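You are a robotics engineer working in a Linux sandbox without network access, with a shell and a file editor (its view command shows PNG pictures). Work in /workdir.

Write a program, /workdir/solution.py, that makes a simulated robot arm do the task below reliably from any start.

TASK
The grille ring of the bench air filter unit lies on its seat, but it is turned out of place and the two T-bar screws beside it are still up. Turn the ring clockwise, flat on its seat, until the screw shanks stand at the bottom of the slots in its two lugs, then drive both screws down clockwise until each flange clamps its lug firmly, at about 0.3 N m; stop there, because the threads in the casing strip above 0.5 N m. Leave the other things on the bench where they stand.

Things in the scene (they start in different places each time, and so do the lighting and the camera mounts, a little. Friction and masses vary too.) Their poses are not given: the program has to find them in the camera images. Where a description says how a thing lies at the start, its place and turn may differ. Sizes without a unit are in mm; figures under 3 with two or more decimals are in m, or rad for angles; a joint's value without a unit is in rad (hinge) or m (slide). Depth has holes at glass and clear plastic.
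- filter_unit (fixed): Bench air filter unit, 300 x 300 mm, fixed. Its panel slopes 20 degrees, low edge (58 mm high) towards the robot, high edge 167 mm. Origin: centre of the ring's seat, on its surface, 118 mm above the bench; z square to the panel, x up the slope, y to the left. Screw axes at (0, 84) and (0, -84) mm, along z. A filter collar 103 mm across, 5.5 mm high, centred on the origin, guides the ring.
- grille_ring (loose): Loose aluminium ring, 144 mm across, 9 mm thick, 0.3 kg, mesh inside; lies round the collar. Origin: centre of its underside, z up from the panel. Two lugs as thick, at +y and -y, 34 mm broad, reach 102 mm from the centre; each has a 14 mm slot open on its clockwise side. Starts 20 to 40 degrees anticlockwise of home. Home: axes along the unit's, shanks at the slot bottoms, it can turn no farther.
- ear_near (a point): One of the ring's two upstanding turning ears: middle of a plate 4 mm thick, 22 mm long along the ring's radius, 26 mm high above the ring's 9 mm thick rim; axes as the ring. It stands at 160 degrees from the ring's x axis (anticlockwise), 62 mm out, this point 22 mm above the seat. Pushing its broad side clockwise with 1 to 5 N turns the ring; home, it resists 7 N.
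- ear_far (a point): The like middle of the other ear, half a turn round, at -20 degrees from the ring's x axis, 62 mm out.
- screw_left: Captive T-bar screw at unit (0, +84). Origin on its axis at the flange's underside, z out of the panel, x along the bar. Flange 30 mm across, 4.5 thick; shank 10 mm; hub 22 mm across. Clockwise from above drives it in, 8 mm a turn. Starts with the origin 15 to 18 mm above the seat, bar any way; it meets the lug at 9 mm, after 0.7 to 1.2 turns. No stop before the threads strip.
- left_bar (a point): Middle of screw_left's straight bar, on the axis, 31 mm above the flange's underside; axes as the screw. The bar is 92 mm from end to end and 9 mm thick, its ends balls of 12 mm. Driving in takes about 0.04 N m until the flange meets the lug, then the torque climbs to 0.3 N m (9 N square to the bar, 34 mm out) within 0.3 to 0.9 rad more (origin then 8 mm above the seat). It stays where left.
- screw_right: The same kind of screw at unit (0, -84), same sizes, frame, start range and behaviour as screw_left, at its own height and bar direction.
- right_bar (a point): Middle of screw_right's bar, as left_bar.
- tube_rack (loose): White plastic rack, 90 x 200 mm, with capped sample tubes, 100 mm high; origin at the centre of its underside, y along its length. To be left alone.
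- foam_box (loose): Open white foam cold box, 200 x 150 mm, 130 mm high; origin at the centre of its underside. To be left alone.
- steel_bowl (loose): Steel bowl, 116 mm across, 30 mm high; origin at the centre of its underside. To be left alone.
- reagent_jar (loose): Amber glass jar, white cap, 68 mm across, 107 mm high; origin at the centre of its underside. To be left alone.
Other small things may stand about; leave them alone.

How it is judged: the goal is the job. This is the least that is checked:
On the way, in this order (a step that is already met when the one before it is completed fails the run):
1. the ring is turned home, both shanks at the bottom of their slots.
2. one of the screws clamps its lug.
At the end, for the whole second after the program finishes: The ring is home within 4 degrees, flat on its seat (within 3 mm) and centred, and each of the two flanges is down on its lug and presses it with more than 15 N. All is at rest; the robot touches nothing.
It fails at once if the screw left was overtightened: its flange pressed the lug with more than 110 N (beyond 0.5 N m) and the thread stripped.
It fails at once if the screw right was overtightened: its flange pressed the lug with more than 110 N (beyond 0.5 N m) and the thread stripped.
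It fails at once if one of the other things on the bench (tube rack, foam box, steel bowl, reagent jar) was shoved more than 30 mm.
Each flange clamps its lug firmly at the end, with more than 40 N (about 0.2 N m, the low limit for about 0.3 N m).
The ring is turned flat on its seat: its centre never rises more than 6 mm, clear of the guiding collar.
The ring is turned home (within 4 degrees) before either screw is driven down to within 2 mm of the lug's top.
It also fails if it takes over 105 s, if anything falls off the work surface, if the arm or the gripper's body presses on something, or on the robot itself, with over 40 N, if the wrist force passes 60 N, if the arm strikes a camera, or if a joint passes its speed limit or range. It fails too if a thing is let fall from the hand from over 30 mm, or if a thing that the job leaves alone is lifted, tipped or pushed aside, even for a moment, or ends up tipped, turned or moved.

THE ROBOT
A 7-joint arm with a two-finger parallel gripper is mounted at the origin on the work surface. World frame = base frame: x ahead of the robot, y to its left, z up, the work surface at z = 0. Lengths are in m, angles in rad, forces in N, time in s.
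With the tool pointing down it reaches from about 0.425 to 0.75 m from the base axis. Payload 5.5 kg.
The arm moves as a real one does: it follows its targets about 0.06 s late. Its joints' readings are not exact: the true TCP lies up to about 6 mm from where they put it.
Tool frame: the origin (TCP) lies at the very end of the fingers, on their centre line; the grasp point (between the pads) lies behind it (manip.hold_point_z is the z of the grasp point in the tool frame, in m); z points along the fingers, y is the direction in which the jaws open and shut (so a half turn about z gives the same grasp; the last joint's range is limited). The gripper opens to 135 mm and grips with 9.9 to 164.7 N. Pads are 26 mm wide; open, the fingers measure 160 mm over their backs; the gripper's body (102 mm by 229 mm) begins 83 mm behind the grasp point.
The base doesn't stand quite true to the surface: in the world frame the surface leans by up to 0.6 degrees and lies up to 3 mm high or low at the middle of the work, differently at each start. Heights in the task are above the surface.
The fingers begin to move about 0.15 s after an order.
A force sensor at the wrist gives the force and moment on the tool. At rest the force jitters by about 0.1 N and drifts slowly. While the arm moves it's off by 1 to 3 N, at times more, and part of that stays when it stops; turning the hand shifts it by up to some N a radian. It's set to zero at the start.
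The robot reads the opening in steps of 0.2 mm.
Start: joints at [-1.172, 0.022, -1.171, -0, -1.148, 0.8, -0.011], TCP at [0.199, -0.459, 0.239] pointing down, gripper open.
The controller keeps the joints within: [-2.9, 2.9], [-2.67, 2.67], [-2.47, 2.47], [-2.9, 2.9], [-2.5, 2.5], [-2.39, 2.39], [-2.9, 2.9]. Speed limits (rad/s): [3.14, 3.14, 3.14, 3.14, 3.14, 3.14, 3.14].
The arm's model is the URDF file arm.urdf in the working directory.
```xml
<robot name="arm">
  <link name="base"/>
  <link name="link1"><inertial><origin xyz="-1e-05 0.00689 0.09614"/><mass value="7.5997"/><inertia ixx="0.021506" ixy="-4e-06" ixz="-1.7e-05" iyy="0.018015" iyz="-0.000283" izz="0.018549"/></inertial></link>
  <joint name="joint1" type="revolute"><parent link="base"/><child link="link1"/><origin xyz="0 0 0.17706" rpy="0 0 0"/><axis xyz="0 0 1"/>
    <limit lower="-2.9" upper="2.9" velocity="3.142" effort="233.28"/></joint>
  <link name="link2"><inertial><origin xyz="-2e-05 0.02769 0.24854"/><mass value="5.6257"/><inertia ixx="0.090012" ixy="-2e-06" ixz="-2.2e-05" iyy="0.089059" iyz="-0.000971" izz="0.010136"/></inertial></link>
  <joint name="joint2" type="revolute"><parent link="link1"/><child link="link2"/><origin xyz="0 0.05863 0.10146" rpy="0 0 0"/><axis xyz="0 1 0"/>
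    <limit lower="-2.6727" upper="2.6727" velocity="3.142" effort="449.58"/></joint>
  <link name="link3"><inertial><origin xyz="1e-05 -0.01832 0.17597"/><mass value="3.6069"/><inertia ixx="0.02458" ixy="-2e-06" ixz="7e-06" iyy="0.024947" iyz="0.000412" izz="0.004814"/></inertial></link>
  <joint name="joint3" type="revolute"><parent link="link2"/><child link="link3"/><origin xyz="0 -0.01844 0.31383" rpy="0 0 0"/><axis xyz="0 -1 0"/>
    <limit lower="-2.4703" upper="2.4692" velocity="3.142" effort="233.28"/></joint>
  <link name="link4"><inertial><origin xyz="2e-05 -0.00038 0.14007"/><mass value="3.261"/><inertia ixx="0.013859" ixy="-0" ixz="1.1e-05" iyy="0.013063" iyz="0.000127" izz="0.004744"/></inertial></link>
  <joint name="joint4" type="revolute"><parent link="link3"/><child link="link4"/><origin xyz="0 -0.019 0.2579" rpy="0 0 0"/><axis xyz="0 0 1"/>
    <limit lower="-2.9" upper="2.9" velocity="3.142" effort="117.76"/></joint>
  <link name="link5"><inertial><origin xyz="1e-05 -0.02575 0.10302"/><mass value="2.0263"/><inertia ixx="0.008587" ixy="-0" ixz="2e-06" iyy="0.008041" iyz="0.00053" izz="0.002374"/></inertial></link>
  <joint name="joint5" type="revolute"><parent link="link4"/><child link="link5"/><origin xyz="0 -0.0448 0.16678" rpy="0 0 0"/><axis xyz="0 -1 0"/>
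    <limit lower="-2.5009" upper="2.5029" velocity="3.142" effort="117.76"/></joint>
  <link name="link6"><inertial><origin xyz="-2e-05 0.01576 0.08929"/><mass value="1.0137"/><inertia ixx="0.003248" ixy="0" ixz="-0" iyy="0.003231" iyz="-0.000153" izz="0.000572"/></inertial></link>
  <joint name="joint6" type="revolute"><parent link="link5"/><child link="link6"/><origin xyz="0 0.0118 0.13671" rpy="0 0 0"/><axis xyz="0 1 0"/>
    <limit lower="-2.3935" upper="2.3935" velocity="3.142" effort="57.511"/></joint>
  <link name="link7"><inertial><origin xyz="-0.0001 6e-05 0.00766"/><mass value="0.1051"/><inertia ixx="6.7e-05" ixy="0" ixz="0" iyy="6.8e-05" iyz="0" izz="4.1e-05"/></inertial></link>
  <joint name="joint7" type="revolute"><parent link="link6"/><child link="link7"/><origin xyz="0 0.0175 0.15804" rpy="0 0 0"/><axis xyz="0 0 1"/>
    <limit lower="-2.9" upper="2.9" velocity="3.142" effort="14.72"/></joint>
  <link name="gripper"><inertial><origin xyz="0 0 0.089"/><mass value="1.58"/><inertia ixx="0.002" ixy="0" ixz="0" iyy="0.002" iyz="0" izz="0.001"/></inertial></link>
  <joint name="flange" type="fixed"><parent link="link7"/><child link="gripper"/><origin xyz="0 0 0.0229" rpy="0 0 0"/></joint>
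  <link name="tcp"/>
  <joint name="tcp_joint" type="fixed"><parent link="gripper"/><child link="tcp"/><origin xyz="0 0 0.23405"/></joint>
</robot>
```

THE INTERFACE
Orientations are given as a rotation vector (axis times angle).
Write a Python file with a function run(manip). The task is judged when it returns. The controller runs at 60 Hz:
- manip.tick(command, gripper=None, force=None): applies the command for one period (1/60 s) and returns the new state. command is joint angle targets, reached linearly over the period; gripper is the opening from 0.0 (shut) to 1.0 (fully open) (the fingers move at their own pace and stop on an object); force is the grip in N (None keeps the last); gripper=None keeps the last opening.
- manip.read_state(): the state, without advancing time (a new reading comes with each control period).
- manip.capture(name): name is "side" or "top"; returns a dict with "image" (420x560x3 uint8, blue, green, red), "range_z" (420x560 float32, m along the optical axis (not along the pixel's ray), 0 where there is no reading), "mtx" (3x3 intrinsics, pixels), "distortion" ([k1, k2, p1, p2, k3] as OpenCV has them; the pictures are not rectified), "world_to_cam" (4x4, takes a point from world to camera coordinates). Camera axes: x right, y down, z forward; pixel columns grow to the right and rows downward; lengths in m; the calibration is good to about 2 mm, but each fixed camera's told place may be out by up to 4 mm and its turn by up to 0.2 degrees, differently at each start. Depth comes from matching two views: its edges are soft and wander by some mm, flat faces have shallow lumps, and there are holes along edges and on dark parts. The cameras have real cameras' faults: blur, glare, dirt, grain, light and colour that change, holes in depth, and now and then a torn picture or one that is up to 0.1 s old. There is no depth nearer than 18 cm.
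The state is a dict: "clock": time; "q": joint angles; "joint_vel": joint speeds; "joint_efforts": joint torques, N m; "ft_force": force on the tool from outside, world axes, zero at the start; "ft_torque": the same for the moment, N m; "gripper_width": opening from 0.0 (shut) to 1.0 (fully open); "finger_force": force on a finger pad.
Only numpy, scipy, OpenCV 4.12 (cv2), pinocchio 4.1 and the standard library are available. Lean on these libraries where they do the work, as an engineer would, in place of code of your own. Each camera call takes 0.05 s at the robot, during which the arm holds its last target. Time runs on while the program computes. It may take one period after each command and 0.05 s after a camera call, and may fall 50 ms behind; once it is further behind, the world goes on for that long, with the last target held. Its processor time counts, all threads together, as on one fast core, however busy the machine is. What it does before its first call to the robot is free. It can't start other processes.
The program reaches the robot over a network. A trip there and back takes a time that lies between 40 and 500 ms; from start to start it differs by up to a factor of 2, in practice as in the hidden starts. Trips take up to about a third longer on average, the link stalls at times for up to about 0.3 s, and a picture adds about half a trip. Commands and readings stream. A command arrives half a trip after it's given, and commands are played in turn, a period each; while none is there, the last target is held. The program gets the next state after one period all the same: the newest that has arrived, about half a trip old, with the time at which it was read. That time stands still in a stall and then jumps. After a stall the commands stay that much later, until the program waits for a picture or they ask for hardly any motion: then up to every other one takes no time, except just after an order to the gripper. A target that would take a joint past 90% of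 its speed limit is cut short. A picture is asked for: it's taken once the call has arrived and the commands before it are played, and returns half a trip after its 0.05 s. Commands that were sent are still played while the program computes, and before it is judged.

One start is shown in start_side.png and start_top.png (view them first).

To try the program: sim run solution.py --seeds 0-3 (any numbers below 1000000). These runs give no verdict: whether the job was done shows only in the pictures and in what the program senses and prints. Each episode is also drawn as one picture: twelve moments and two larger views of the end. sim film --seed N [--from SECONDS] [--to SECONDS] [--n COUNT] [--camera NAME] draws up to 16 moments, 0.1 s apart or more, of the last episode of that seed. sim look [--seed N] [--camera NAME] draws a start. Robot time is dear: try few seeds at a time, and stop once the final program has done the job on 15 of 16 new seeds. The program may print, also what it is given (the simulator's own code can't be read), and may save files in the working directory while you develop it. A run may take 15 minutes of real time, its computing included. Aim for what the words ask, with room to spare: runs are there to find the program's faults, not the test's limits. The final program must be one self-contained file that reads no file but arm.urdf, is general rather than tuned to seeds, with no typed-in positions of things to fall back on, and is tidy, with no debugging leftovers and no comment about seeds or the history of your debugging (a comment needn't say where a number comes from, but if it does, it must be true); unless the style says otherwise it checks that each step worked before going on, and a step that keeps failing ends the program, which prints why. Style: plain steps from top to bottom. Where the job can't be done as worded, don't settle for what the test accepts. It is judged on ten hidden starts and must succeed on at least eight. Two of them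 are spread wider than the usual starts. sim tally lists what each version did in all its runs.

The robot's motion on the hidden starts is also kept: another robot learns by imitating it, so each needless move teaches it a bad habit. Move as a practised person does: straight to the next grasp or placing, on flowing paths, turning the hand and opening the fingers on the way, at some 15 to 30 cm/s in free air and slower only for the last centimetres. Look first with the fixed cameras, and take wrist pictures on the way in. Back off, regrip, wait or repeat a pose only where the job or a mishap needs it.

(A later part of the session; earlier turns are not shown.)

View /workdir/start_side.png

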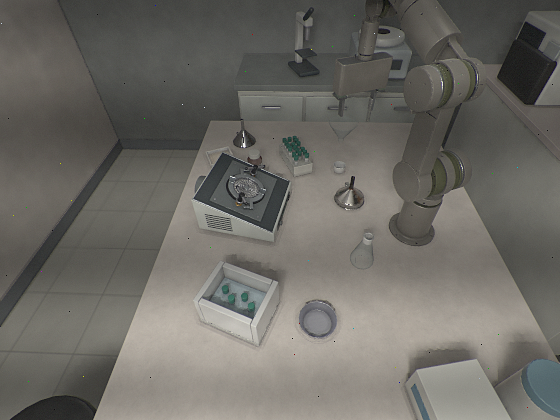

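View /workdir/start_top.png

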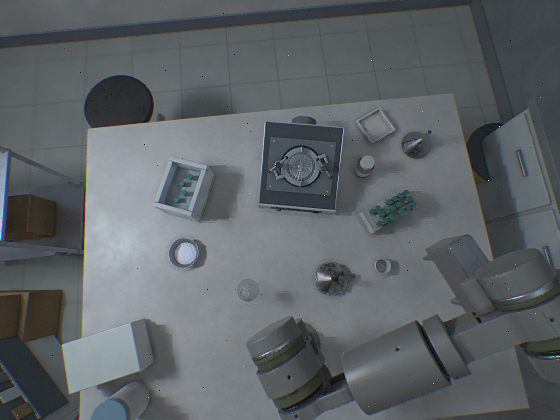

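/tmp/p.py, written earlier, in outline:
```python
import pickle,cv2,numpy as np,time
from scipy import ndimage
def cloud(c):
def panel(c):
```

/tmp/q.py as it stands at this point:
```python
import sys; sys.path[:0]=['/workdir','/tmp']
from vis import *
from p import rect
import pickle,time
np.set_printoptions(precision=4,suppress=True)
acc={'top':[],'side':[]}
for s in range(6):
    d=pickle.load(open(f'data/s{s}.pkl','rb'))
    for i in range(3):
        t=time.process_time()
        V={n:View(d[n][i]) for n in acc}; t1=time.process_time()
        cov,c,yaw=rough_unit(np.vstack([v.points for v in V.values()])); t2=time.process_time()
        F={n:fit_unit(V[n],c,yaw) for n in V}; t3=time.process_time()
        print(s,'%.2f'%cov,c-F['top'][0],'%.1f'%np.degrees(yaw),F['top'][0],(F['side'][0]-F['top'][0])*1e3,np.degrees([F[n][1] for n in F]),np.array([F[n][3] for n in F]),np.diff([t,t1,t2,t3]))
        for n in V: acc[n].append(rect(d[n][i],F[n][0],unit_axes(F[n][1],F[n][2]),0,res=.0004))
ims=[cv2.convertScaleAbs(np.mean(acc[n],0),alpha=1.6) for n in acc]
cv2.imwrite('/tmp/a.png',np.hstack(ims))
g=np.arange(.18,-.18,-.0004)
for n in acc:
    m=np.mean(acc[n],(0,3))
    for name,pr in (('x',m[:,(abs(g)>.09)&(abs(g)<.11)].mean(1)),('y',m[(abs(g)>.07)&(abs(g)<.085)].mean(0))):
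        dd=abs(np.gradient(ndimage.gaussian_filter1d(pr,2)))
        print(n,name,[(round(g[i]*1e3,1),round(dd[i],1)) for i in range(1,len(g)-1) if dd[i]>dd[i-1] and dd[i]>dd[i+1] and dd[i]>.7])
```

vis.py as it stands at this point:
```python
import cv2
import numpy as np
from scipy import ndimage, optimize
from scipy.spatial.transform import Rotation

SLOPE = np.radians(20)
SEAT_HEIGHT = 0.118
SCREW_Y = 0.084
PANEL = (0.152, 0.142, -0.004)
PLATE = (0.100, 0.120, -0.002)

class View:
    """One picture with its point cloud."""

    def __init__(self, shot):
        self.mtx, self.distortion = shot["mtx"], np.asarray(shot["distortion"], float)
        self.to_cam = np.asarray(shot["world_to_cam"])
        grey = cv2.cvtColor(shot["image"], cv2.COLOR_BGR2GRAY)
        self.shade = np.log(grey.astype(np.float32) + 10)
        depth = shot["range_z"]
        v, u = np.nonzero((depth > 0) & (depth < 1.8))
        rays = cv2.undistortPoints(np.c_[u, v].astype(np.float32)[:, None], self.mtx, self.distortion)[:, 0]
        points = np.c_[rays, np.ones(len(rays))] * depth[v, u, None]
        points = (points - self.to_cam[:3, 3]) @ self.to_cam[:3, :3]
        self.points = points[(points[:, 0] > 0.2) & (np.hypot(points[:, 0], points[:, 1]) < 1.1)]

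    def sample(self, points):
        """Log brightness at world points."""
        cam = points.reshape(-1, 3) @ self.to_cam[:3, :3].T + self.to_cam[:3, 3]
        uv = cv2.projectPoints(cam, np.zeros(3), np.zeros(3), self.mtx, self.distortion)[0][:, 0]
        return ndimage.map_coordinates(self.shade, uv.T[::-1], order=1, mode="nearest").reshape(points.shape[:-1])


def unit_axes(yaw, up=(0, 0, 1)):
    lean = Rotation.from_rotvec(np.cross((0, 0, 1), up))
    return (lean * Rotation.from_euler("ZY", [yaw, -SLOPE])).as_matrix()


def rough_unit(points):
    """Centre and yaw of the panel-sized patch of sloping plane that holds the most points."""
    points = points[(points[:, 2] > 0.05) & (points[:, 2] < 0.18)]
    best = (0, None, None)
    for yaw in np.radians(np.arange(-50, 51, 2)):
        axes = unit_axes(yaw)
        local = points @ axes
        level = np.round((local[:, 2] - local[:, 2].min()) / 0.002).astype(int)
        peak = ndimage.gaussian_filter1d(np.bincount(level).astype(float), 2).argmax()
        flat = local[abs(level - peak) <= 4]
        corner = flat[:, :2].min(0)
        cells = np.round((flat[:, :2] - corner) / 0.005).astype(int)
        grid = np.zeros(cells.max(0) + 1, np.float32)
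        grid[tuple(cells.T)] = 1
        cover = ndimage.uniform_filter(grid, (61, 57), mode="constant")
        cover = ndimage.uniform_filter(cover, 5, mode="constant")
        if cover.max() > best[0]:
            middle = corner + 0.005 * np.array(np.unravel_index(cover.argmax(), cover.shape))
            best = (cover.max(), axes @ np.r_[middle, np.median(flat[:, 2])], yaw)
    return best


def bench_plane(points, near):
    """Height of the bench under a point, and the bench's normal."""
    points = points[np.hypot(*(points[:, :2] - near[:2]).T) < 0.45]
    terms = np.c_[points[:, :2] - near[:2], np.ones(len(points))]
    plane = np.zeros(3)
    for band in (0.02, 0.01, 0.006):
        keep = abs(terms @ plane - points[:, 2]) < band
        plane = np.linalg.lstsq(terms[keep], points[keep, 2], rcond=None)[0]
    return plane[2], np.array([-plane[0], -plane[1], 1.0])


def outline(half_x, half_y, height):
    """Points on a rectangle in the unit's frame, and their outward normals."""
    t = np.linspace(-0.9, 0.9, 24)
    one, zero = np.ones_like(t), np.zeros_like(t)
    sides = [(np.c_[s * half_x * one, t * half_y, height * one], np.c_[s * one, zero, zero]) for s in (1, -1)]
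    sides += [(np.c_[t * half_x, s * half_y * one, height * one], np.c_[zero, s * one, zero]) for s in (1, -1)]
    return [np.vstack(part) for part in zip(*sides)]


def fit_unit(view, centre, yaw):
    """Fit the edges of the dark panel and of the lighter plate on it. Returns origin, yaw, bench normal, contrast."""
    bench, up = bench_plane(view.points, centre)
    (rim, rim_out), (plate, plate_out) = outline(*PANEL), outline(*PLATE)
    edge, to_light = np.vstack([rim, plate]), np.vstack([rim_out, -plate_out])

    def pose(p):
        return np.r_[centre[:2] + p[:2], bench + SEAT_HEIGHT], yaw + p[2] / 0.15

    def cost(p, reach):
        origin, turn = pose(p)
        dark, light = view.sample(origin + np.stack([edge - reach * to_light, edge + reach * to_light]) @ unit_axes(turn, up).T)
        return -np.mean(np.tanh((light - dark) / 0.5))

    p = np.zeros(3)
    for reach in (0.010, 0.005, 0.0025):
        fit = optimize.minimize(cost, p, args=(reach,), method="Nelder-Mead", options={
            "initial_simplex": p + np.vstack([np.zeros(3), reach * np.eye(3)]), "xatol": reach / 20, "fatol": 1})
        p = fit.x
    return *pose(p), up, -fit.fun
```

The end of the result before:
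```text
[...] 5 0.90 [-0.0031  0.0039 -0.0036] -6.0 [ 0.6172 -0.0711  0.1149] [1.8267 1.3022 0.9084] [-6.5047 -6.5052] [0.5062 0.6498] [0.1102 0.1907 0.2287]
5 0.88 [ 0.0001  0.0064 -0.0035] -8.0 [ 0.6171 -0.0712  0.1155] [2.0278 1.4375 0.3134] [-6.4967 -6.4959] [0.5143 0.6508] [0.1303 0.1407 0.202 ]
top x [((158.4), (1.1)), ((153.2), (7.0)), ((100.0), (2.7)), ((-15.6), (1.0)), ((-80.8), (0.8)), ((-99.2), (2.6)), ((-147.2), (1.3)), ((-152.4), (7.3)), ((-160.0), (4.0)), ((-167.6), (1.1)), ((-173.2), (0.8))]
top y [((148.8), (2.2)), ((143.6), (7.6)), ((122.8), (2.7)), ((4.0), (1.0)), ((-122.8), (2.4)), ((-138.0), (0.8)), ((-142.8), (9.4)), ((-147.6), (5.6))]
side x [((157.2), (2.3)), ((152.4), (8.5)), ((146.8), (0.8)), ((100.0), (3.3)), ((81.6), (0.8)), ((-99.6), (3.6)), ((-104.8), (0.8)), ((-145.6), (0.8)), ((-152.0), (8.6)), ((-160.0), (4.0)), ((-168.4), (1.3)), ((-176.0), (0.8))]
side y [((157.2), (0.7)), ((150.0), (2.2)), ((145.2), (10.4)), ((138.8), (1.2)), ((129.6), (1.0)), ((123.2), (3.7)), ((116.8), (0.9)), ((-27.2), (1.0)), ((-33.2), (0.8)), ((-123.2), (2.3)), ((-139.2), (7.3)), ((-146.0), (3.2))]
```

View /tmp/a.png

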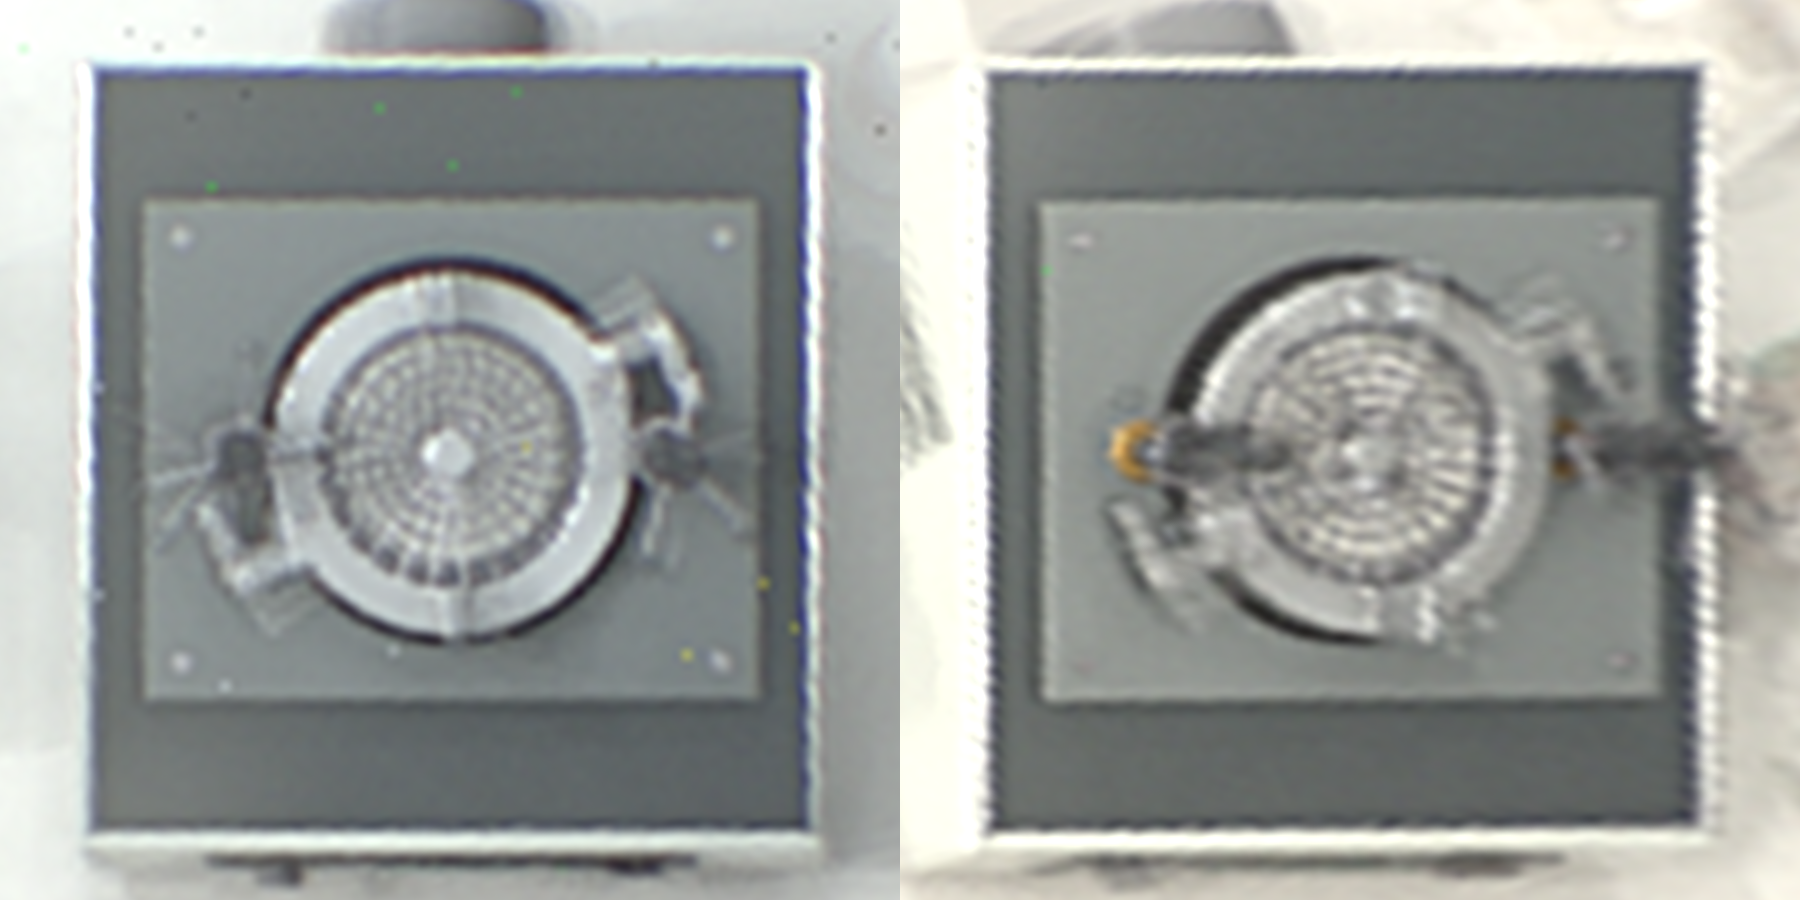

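```bash
cd /workdir; sed -i 's/^PANEL = .*/PANEL = (0.153, 0.143, -0.004)/; s/^PLATE = .*/PLATE = (0.100, 0.123, 0.0)/' vis.py; cat >> vis.py <<'E'


def about_z(angle):
    return Rotation.from_rotvec([0, 0, angle]).as_matrix()


def lug_contrast(view, origin, axes, angles):
    """How well the two light, hook-shaped lugs fit the picture at each ring angle."""
    back, prong = np.linspace(0.078, 0.099, 8), np.linspace(-0.014, 0.012, 8)
    middle = np.vstack([np.c_[np.full(8, -0.0115), back], np.c_[prong, np.full(8, 0.0965)]])
    outside = middle + np.repeat([[-0.0095, 0], [0, 0.0095]], 8, axis=0)
    slot = np.c_[np.linspace(-0.001, 0.012, 16), np.full(16, 0.085)]
    lug = np.stack([middle, outside, slot])
    lugs = np.concatenate([lug, -lug], axis=1)
    lugs = np.dstack([lugs, np.full(lugs.shape[:2], 0.009)])
    shade = view.sample(np.stack([origin + lugs @ (axes @ about_z(a)).T for a in angles]))
    return np.tanh((shade[:, :1] - shade[:, 1:]) / 0.25).mean(axis=(1, 2))


def bar_direction(points, screw):
    """Direction of a screw's bar from points in the unit's frame, and the share of them that lie along it."""
    offset = points[(points[:, 2] > 0.028) & (points[:, 2] < 0.065), :2] - screw
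    radius = np.hypot(*offset.T)
    offset = offset[(radius > 0.02) & (radius < 0.05)]
    angles = np.radians(np.arange(0, 180, 2))
    votes = np.exp(-0.5 * (offset @ [-np.sin(angles), np.cos(angles)] / 0.007) ** 2).sum(0)
    return angles[votes.argmax()], votes.max(), len(offset)
E
cat > /tmp/q.py <<'E'
import sys; sys.path[:0]=['/workdir','/tmp']
from vis import *
from p import rect
import pickle,time
np.set_printoptions(precision=2,suppress=True)
acc={'top':[],'side':[]}
A=np.radians(np.arange(-10,60,.5)); tiles=[]
for s in range(6):
    d=pickle.load(open(f'data/s{s}.pkl','rb'))
    for i in range(2):
        V={n:View(d[n][i]) for n in acc}
        cov,c,yaw=rough_unit(np.vstack([v.points for v in V.values()]))
        F={n:fit_unit(V[n],c,yaw) for n in V}
        X={n:(F[n][0],unit_axes(F[n][1],F[n][2])) for n in V}
        S={n:lug_contrast(V[n],*X[n],A) for n in V}; S['sum']=S['top']+S['side']
        a=A[S['sum'].argmax()]
        L={n:(V[n].points-X[n][0])@X[n][1] for n in V}; L['all']=np.vstack(list(L.values()))
        print(s,(F['side'][0]-F['top'][0])*1e3,[(float(np.degrees(A[v.argmax()]).round(1)),float(v.max().round(2)),float(v[abs(A-A[v.argmax()])>.14].max().round(2))) for v in S.values()],[ (round(np.degrees(b[0])),round(b[1]),b[2]) for y in (1,-1) for b in [bar_direction(L[n],[0,y*SCREW_Y]) for n in L]])
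        for n in V: acc[n].append(rect(d[n][i],X[n][0],X[n][1]@about_z(a),0.009,half=.125,res=.00025))
ims=[cv2.convertScaleAbs(np.mean(acc[n],0),alpha=1.6) for n in acc]
for im in ims:
    for s in (1,-1):
        pts=np.array([(-17,72),(-17,102),(17,102),(17,91),(-5,91),(-5,77),(17,77)])*s
        cv2.polylines(im,[(500-pts[:,::-1]*4).astype(np.int32)],False,(0,0,255))
        pts=np.outer([51,73],[np.cos(np.radians(160)),np.sin(np.radians(160))])*s
        cv2.polylines(im,[(500-pts[:,::-1]*4).astype(np.int32)],False,(0,0,255))
cv2.imwrite('/tmp/a.png',np.hstack(ims))
E
python3 /tmp/q.py
```

View /tmp/a.png

```text
0 [-8.51 -7.36 -1.6 ] [(-2.5, 0.30000001192092896, 0.10999999940395355), (35.5, 0.9399999976158142, 0.25), (33.0, 0.7400000095367432, 0.2199999988079071)] [(100, 22, 25), (104, 26, 28), (102, 47, 53), (64, 19, 36), (32, 6, 12), (64, 23, 48)]
0 [-5.32  5.07 -1.37] [(35.5, 0.9800000190734863, 0.3199999928474426), (35.5, 0.9399999976158142, 0.25), (35.5, 1.9199999570846558, 0.5)] [(108, 25, 26), (100, 24, 27), (104, 46, 53), (54, 27, 29), (32, 5, 11), (54, 31, 40)]
1 [ 3.26 -8.84 -1.96] [(31.0, 0.9300000071525574, 0.2199999988079071), (30.5, 0.800000011920929, 0.4000000059604645), (30.5, 1.7300000190734863, 0.5400000214576721)] [(104, 24, 27), (92, 12, 28), (102, 33, 55), (178, 30, 33), (142, 8, 14), (178, 31, 47)]
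1 [ 3.15 -8.96 -2.05] [(31.0, 0.9300000071525574, 0.20999999344348907), (30.5, 0.800000011920929, 0.38999998569488525), (30.5, 1.7300000190734863, 0.5199999809265137)] [(104, 27, 32), (94, 15, 38), (104, 41, 70), (178, 35, 39), (114, 5, 13), (178, 36, 52)]
2 [ 1.87  6.61 -3.01] [(22.0, 0.9599999785423279, 0.38999998569488525), (22.0, 0.9700000286102295, 0.25999999046325684), (22.0, 1.9299999475479126, 0.6299999952316284)] [(142, 30, 33), (136, 21, 30), (140, 51, 63), (88, 29, 31), (90, 13, 14), (88, 42, 45)]
2 [ 1.75  6.68 -2.64] [(22.0, 0.9700000286102295, 0.38999998569488525), (22.0, 0.9700000286102295, 0.25999999046325684), (22.0, 1.9299999475479126, 0.6299999952316284)] [(140, 31, 34), (138, 20, 34), (140, 50, 68), (90, 16, 17), (90, 14, 15), (90, 30, 32)]
3 [-2.12  4.36  4.4 ] [(24.0, 0.9800000190734863, 0.3199999928474426), (23.5, 0.8199999928474426, 0.17000000178813934), (23.5, 1.7899999618530273, 0.47999998927116394)] [(78, 24, 25), (80, 25, 33), (78, 49, 58), (162, 23, 27), (6, 7, 12), (164, 26, 39)]
3 [-2.23  4.18  4.61] [(24.0, 0.9800000190734863, 0.3199999928474426), (23.5, 0.8100000023841858, 0.1599999964237213), (23.5, 1.7899999618530273, 0.4399999976158142)] [(76, 29, 32), (78, 24, 26), (78, 53, 58), (162, 26, 29), (12, 9, 17), (164, 27, 46)]
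4 [ 1.84 -0.22  1.19] [(24.0, 0.9800000190734863, 0.25999999046325684), (23.5, 0.9300000071525574, 0.2199999988079071), (23.5, 1.899999976158142, 0.4399999976158142)] [(58, 18, 19), (62, 33, 39), (60, 50, 58), (108, 33, 37), (104, 22, 24), (106, 55, 61)]
4 [ 1.67 -0.23  1.24] [(24.0, 0.9800000190734863, 0.25), (23.0, 0.9100000262260437, 0.25), (24.0, 1.8899999856948853, 0.5099999904632568)] [(60, 26, 28), (60, 34, 39), (60, 60, 67), (106, 30, 33), (104, 14, 15), (106, 44, 48)]
5 [1.53 1.33 0.87] [(23.0, 0.8399999737739563, 0.4000000059604645), (22.5, 0.8600000143051147, 0.14000000059604645), (23.0, 1.7000000476837158, 0.5299999713897705)] [(172, 30, 33), (20, 17, 48), (170, 44, 81), (42, 32, 35), (26, 10, 19), (42, 40, 54)]
5 [1.64 1.19 0.91] [(23.0, 0.8500000238418579, 0.41999998688697815), (22.5, 0.8600000143051147, 0.12999999523162842), (23.0, 1.7000000476837158, 0.550000011920929)] [(176, 24, 25), (158, 16, 43), (174, 37, 68), (40, 31, 35), (34, 8, 14), (40, 39, 49)]
```

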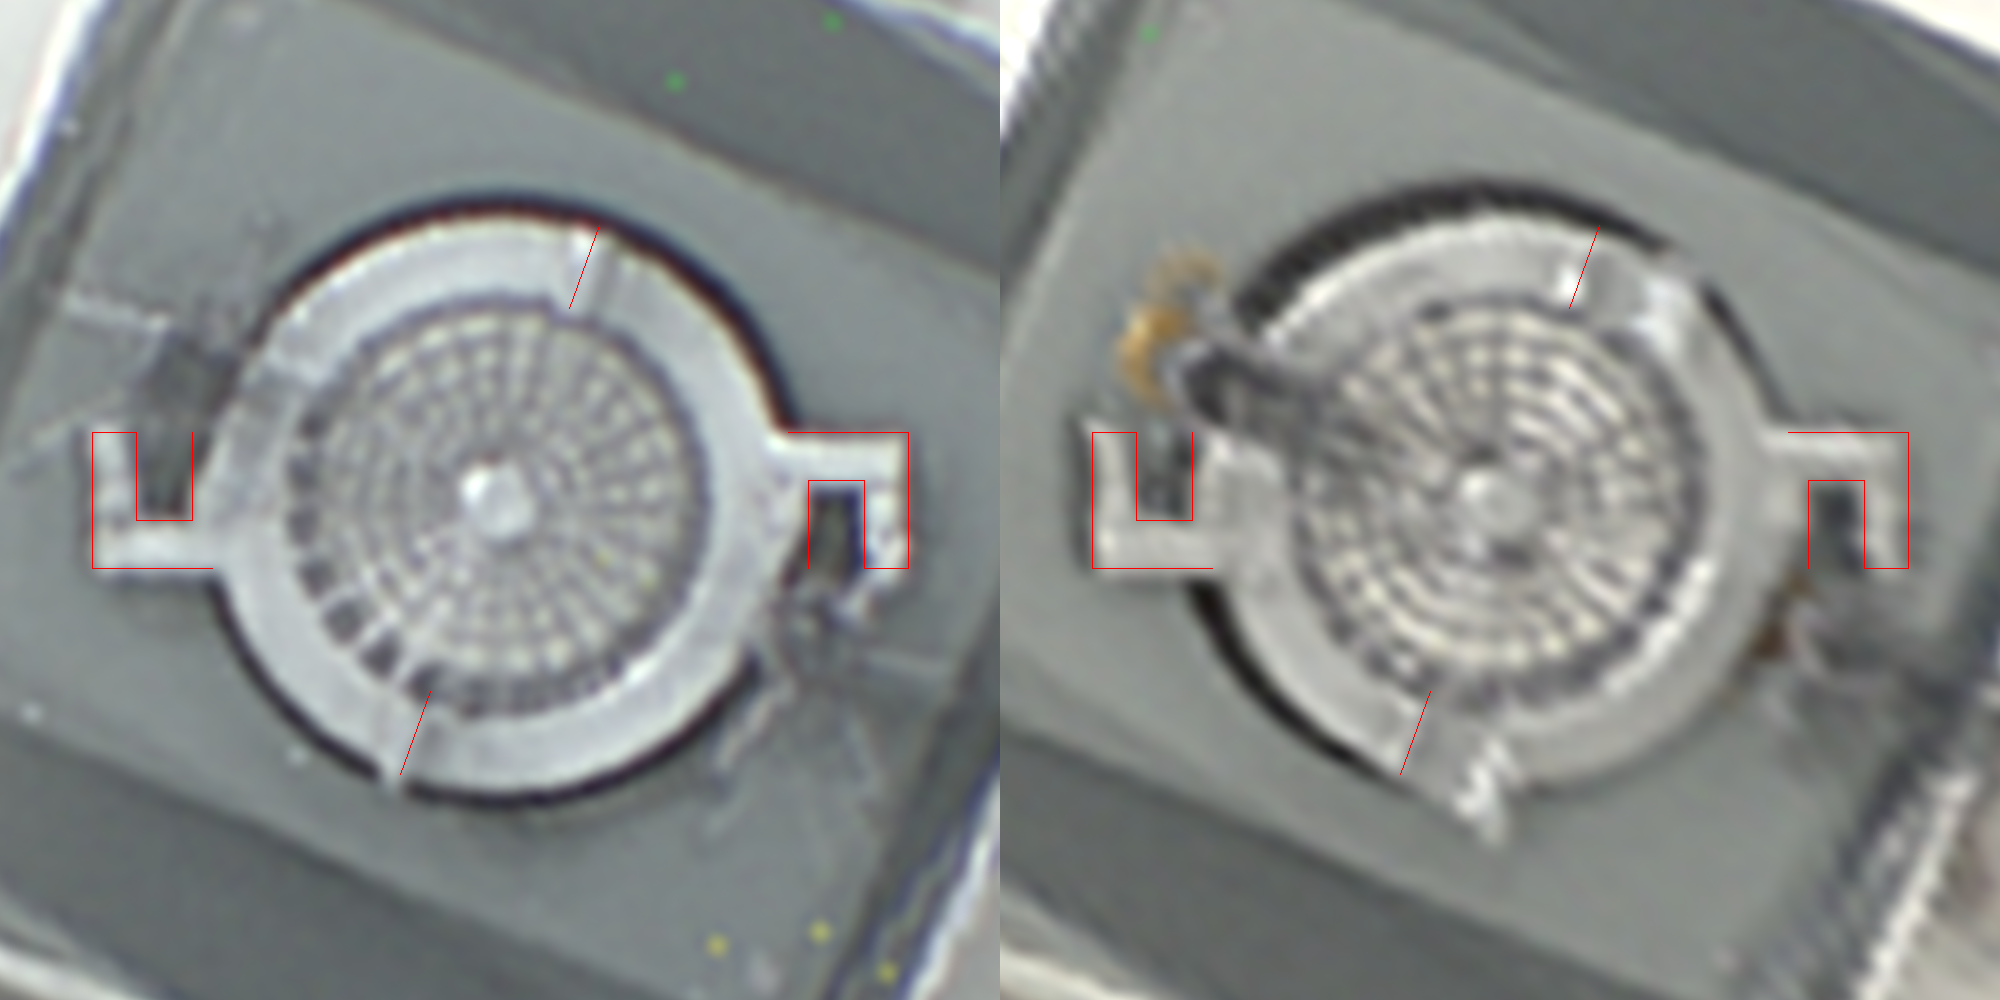

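```bash
cd /workdir; python3 - <<'E'
s=open('vis.py').read()
s=s.replace('''        self.mtx, self.distortion = shot["mtx"], np.asarray(shot["distortion"], float)
        self.to_cam = np.asarray(shot["world_to_cam"])
        grey = cv2.cvtColor(shot["image"], cv2.COLOR_BGR2GRAY)
        self.shade = np.log(grey.astype(np.float32) + 10)
''','''        mtx, distortion, to_cam = (np.asarray(shot[k], float) for k in ("mtx", "distortion", "world_to_cam"))
        self.projection = mtx @ to_cam[:3]
        grey = cv2.cvtColor(shot["image"], cv2.COLOR_BGR2GRAY).astype(np.float32)
        self.shade = cv2.undistort(np.log(grey + 10), mtx, distortion)
''').replace("self.mtx, self.distortion)[:, 0]\n        points = np.c_","mtx, distortion)[:, 0]\n        points = np.c_").replace("(points - self.to_cam[:3, 3]) @ self.to_cam[:3, :3]","(points - to_cam[:3, 3]) @ to_cam[:3, :3]")
a=s.index('        cam = points.reshape'); b=s.index('\n\ndef unit_axes')
s=s[:a]+'''        pixels = cv2.perspectiveTransform(points.reshape(-1, points.shape[-2], 3).astype(np.float32), self.projection)
        return cv2.remap(self.shade, pixels, None, cv2.INTER_LINEAR).reshape(points.shape[:-1])
'''+s[b:]
a=s.index('    def pose(p):'); b=s.index('\n\ndef about_z')
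s=s[:a]+'''    origin = np.r_[centre[:2], bench + SEAT_HEIGHT]
    for step, count, reach in ((0.003, 7, 0.004), (0.001, 3, 0.003), (0.0004, 2, 0.0025)):
        steps = step * np.arange(-count, count + 1)
        origins = origin + np.array([(x, y, 0) for x in steps for y in steps])
        yaws = yaw + steps / 0.15
        pairs = np.stack([edge - reach * to_light, edge + reach * to_light])
        shade = np.stack([view.sample(origins[:, None, None] + pairs @ unit_axes(turn, up).T) for turn in yaws])
        contrast = np.tanh((shade[:, :, 1] - shade[:, :, 0]) / 0.5).mean(-1)
        i, j = np.unravel_index(contrast.argmax(), contrast.shape)
        yaw, origin = yaws[i], origins[j]
    return origin, yaw, up, contrast.max()
'''+s[b:]
s=s.replace("from scipy import ndimage, optimize","from scipy import ndimage")
open('vis.py','w').write(s)
E
sed -i 's/^        print(s,(F/        print(s,np.array([F[n][3] for n in F]),(F/; s/        F={n:fit/        t=time.process_time();F={n:fit/; s/^        X={/        print(round(time.process_time()-t,2),end=" ");X={/' /tmp/q.py; python3 /tmp/q.py | cut -c1-140
cat > armpart.py <<'E'
import pinocchio as pin
DT = 1 / 60
MAX_OPENING = 0.135
DOWN = np.diag([-1.0, 1.0, -1.0])

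def ease(t):
    t = np.clip(t, 0, 1)
    return t ** 3 * (10 - 15 * t + 6 * t * t)

class Arm:
    def __init__(self, manip):
        self.manip = manip
        self.model = pin.buildModelFromUrdf("arm.urdf")
        self.data = self.model.createData()
        self.tcp = self.model.getFrameId("tcp")
        self.state = manip.read_state()
        self.q = np.array(self.state["q"])
        self.log=[]; self.tag=''
    def set_frame(self, origin, axes):
        self.frame = pin.SE3(axes, origin)
        now = self.placement(self.q)
        R = now.rotation @ DOWN
        tilt = np.cross((0, 0, 1), R[:, 2]); tilt *= np.arccos(R[2, 2]) / np.linalg.norm(tilt)
        spin = -pin.log3(pin.exp3(-tilt) @ R)[2]
        self.pose = np.r_[now.translation, tilt[:2], spin]
    def placement(self, q):
        pin.framesForwardKinematics(self.model, self.data, q)
        return self.frame.actInv(self.data.oMf[self.tcp])
    def solve(self, pose, q, rounds=3):
        goal = pin.SE3(pin.exp3(np.r_[pose[3:5], 0]) @ about_z(-pose[5]) @ DOWN, pose[:3])
        for _ in range(rounds):
            error = pin.log6(self.placement(q).actInv(goal)).vector
            J = pin.computeFrameJacobian(self.model, self.data, q, self.tcp)
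            W = np.array([1,1,1,1,1,1,1e3])
            q = q + W * (J.T @ np.linalg.solve((J * W) @ J.T + 1e-6 * np.eye(6), error))
        return q
    def step(self, pose, opening=None, grip=None):
        self.pose = np.array(pose)
        self.q = self.solve(self.pose, self.q)
        self.state = s = self.manip.tick(self.q, None if opening is None else opening / MAX_OPENING, grip)
        self.at = self.placement(np.array(s["q"])).translation
        self.force = s["ft_force"] @ self.frame.rotation
        self.moment = s["ft_torque"] @ self.frame.rotation
        self.log.append((self.tag,np.r_[s['clock'],self.pose,self.at,self.force,self.moment,s['gripper_width']*135,s['finger_force'],s['joint_efforts'][6],s['q'],self.q]))
    def glide(self, *legs, opening=None):
        start = self.pose
        for t in np.arange(DT, max(a + d for _, a, d in legs) + DT, DT):
            self.step(start + sum(np.asarray(delta) * ease((t - a) / d) for delta, a, d in legs), opening)
    def wait(self,T,opening=None,grip=None):
        for i in range(int(T*60)): self.step(self.pose,opening,grip)
E
cat > exp1.py <<'E'
import pickle
def run(manip):
    arm=Arm(manip)
    try: go(manip,arm)
    finally: pickle.dump(arm.log,open('/workdir/data/log.pkl','wb'))
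def go(manip,arm):
    V=[View(manip.capture(n)) for n in ('top','side')]
    cov,c,yaw=rough_unit(np.vstack([v.points for v in V]))
    F=[fit_unit(v,c,yaw) for v in V]
    A=np.radians(np.arange(-10,60,.5))
    X=[(f[0],unit_axes(f[1],f[2])) for f in F]
    a=A[sum(lug_contrast(v,*x,A) for v,x in zip(V,X)).argmax()]
    L=np.vstack([(v.points-x[0])@x[1] for v,x in zip(V,X)])
    bar=bar_direction(L,[0,-SCREW_Y])[0]
    arm.set_frame((F[0][0]+F[1][0])/2,unit_axes((F[0][1]+F[1][1])/2,(F[0][2]+F[1][2])/2))
    print(np.degrees([a,bar]),arm.pose)
    def ear(a,z=.019,back=0): 
        e=a+np.radians(160)
        return np.array([.062*np.cos(e)+back*np.sin(e),.062*np.sin(e)-back*np.cos(e),z,0,0,np.pi-e])
    Z=np.array([0,0,1.,0,0,0])
    arm.tag='go'; arm.glide((ear(a,.07)-arm.pose,0,3.),(-.051*Z,2.4,1.8),opening=.032)
    arm.wait(.5,grip=9.9); f0=arm.force.copy()
    arm.tag='ring'; b=a
    while b>-.5:
        b-=DT*(.015 if b+.22>.2 else .003)/.062
        p=ear(b+.22)
        u=np.array([np.sin(p[5]),np.cos(p[5]),0])
        p=ear(b); arm.step(p)
        if np.linalg.norm(arm.force-f0)>14: break
    arm.tag='hold'; arm.wait(1)
    arm.tag='back'; arm.glide((ear(b+.1)-arm.pose,0,.7)); arm.wait(.4)
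    spin=-bar
    q=arm.solve(np.array([0,-.084,.03,0,0,0]),arm.q,10); off=q[6]
    while spin+off>-2.8+np.pi: spin-=np.pi
    while spin+off<-2.8: spin+=np.pi
    tgt=np.array([0,-.084,.08,0,0,spin]); up=Z*(.08-.019)
    arm.tag='to'; arm.glide((up,0,.8),(tgt-arm.pose-up,.5,2.2)); arm.wait(.4,.06)
    arm.glide((-Z*.047,0,1.2)); arm.wait(.4)
    arm.tag='close'; arm.wait(1.5,0,9.9)
    arm.tag='turn'
    arm.glide((np.array([0,0,-.008*3.14/6.28,0,0,3.14]),0,8)); arm.wait(.5)
    arm.tag='open'; arm.wait(1.5,.112)
    arm.tag='spin'; arm.glide((np.array([0,0,0,0,0,-3.14]),0,2.5)); arm.wait(.5);arm.glide((np.array([0,0,0,0,0,3.14]),0,4)); arm.wait(.5)
E
cat vis.py armpart.py exp1.py > t1.py; sim run t1.py --seeds 0 --film; ls pics
```

```text
0.24 0 [0.68 0.71] [-5.4  4.6 -1.6] [(35.5, 0.9800000190734863, 0.3100000023841858), (35.5, 0.9399999976158142, 0.25999999046325684), (35.5,
0.24 0 [0.68 0.7 ] [-5.4   5.   -1.37] [(35.5, 0.9800000190734863, 0.3100000023841858), (35.5, 0.9399999976158142, 0.2199999988079071), (35.
0.22 1 [0.57 0.65] [ 3.   -9.   -1.96] [(31.0, 0.9300000071525574, 0.23000000417232513), (30.5, 0.7900000214576721, 0.38999998569488525), (3
0.24 1 [0.57 0.65] [ 3.4  -9.   -2.05] [(31.0, 0.9300000071525574, 0.2199999988079071), (30.5, 0.8100000023841858, 0.4000000059604645), (30.
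0.22 2 [0.72 0.69] [ 2.    6.8  -3.01] [(22.0, 0.9599999785423279, 0.38999998569488525), (22.0, 0.9700000286102295, 0.25999999046325684), (2
0.22 2 [0.73 0.69] [ 2.    6.8  -2.64] [(22.0, 0.9700000286102295, 0.3799999952316284), (22.0, 0.9700000286102295, 0.25999999046325684), (22
0.22 3 [0.7 0.7] [-2.4  4.4  4.4] [(24.0, 0.9800000190734863, 0.3400000035762787), (23.5, 0.8100000023841858, 0.18000000715255737), (24.0, 1
0.21 3 [0.69 0.7 ] [-2.4   4.4   4.61] [(24.0, 0.9800000190734863, 0.3100000023841858), (23.5, 0.8100000023841858, 0.1599999964237213), (23.
0.22 4 [0.67 0.72] [ 1.8  -0.4   1.19] [(24.0, 0.9800000190734863, 0.2800000011920929), (23.5, 0.9200000166893005, 0.20999999344348907), (23
0.24 4 [0.67 0.73] [1.6  0.   1.24] [(24.0, 0.9800000190734863, 0.25999999046325684), (23.5, 0.9100000262260437, 0.27000001072883606), (24.0
0.21 5 [0.6  0.71] [1.4  1.2  0.87] [(23.0, 0.8399999737739563, 0.38999998569488525), (22.5, 0.8600000143051147, 0.14000000059604645), (23.0
0.22 5 [0.6  0.71] [1.6  1.   0.91] [(23.0, 0.8399999737739563, 0.4000000059604645), (22.5, 0.8600000143051147, 0.12999999523162842), (23.0,
seed 0: ran (39.38 s, 0.09 s of it while the program computed)
  peaks (forces smoothed over 0.04 s; joint_speed as a share of its limit): {'wrist_N': 28.3, 'joint_speed': 0.75}
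  printed:
    [35.5 50. ] [-0.18781272 -0.40675227  0.19370423 -0.00537196  0.345828    0.91770514]
seed 0 drawn, picture: /workdir/pics/film_7_0.png
1 run
film_7_0.png
```

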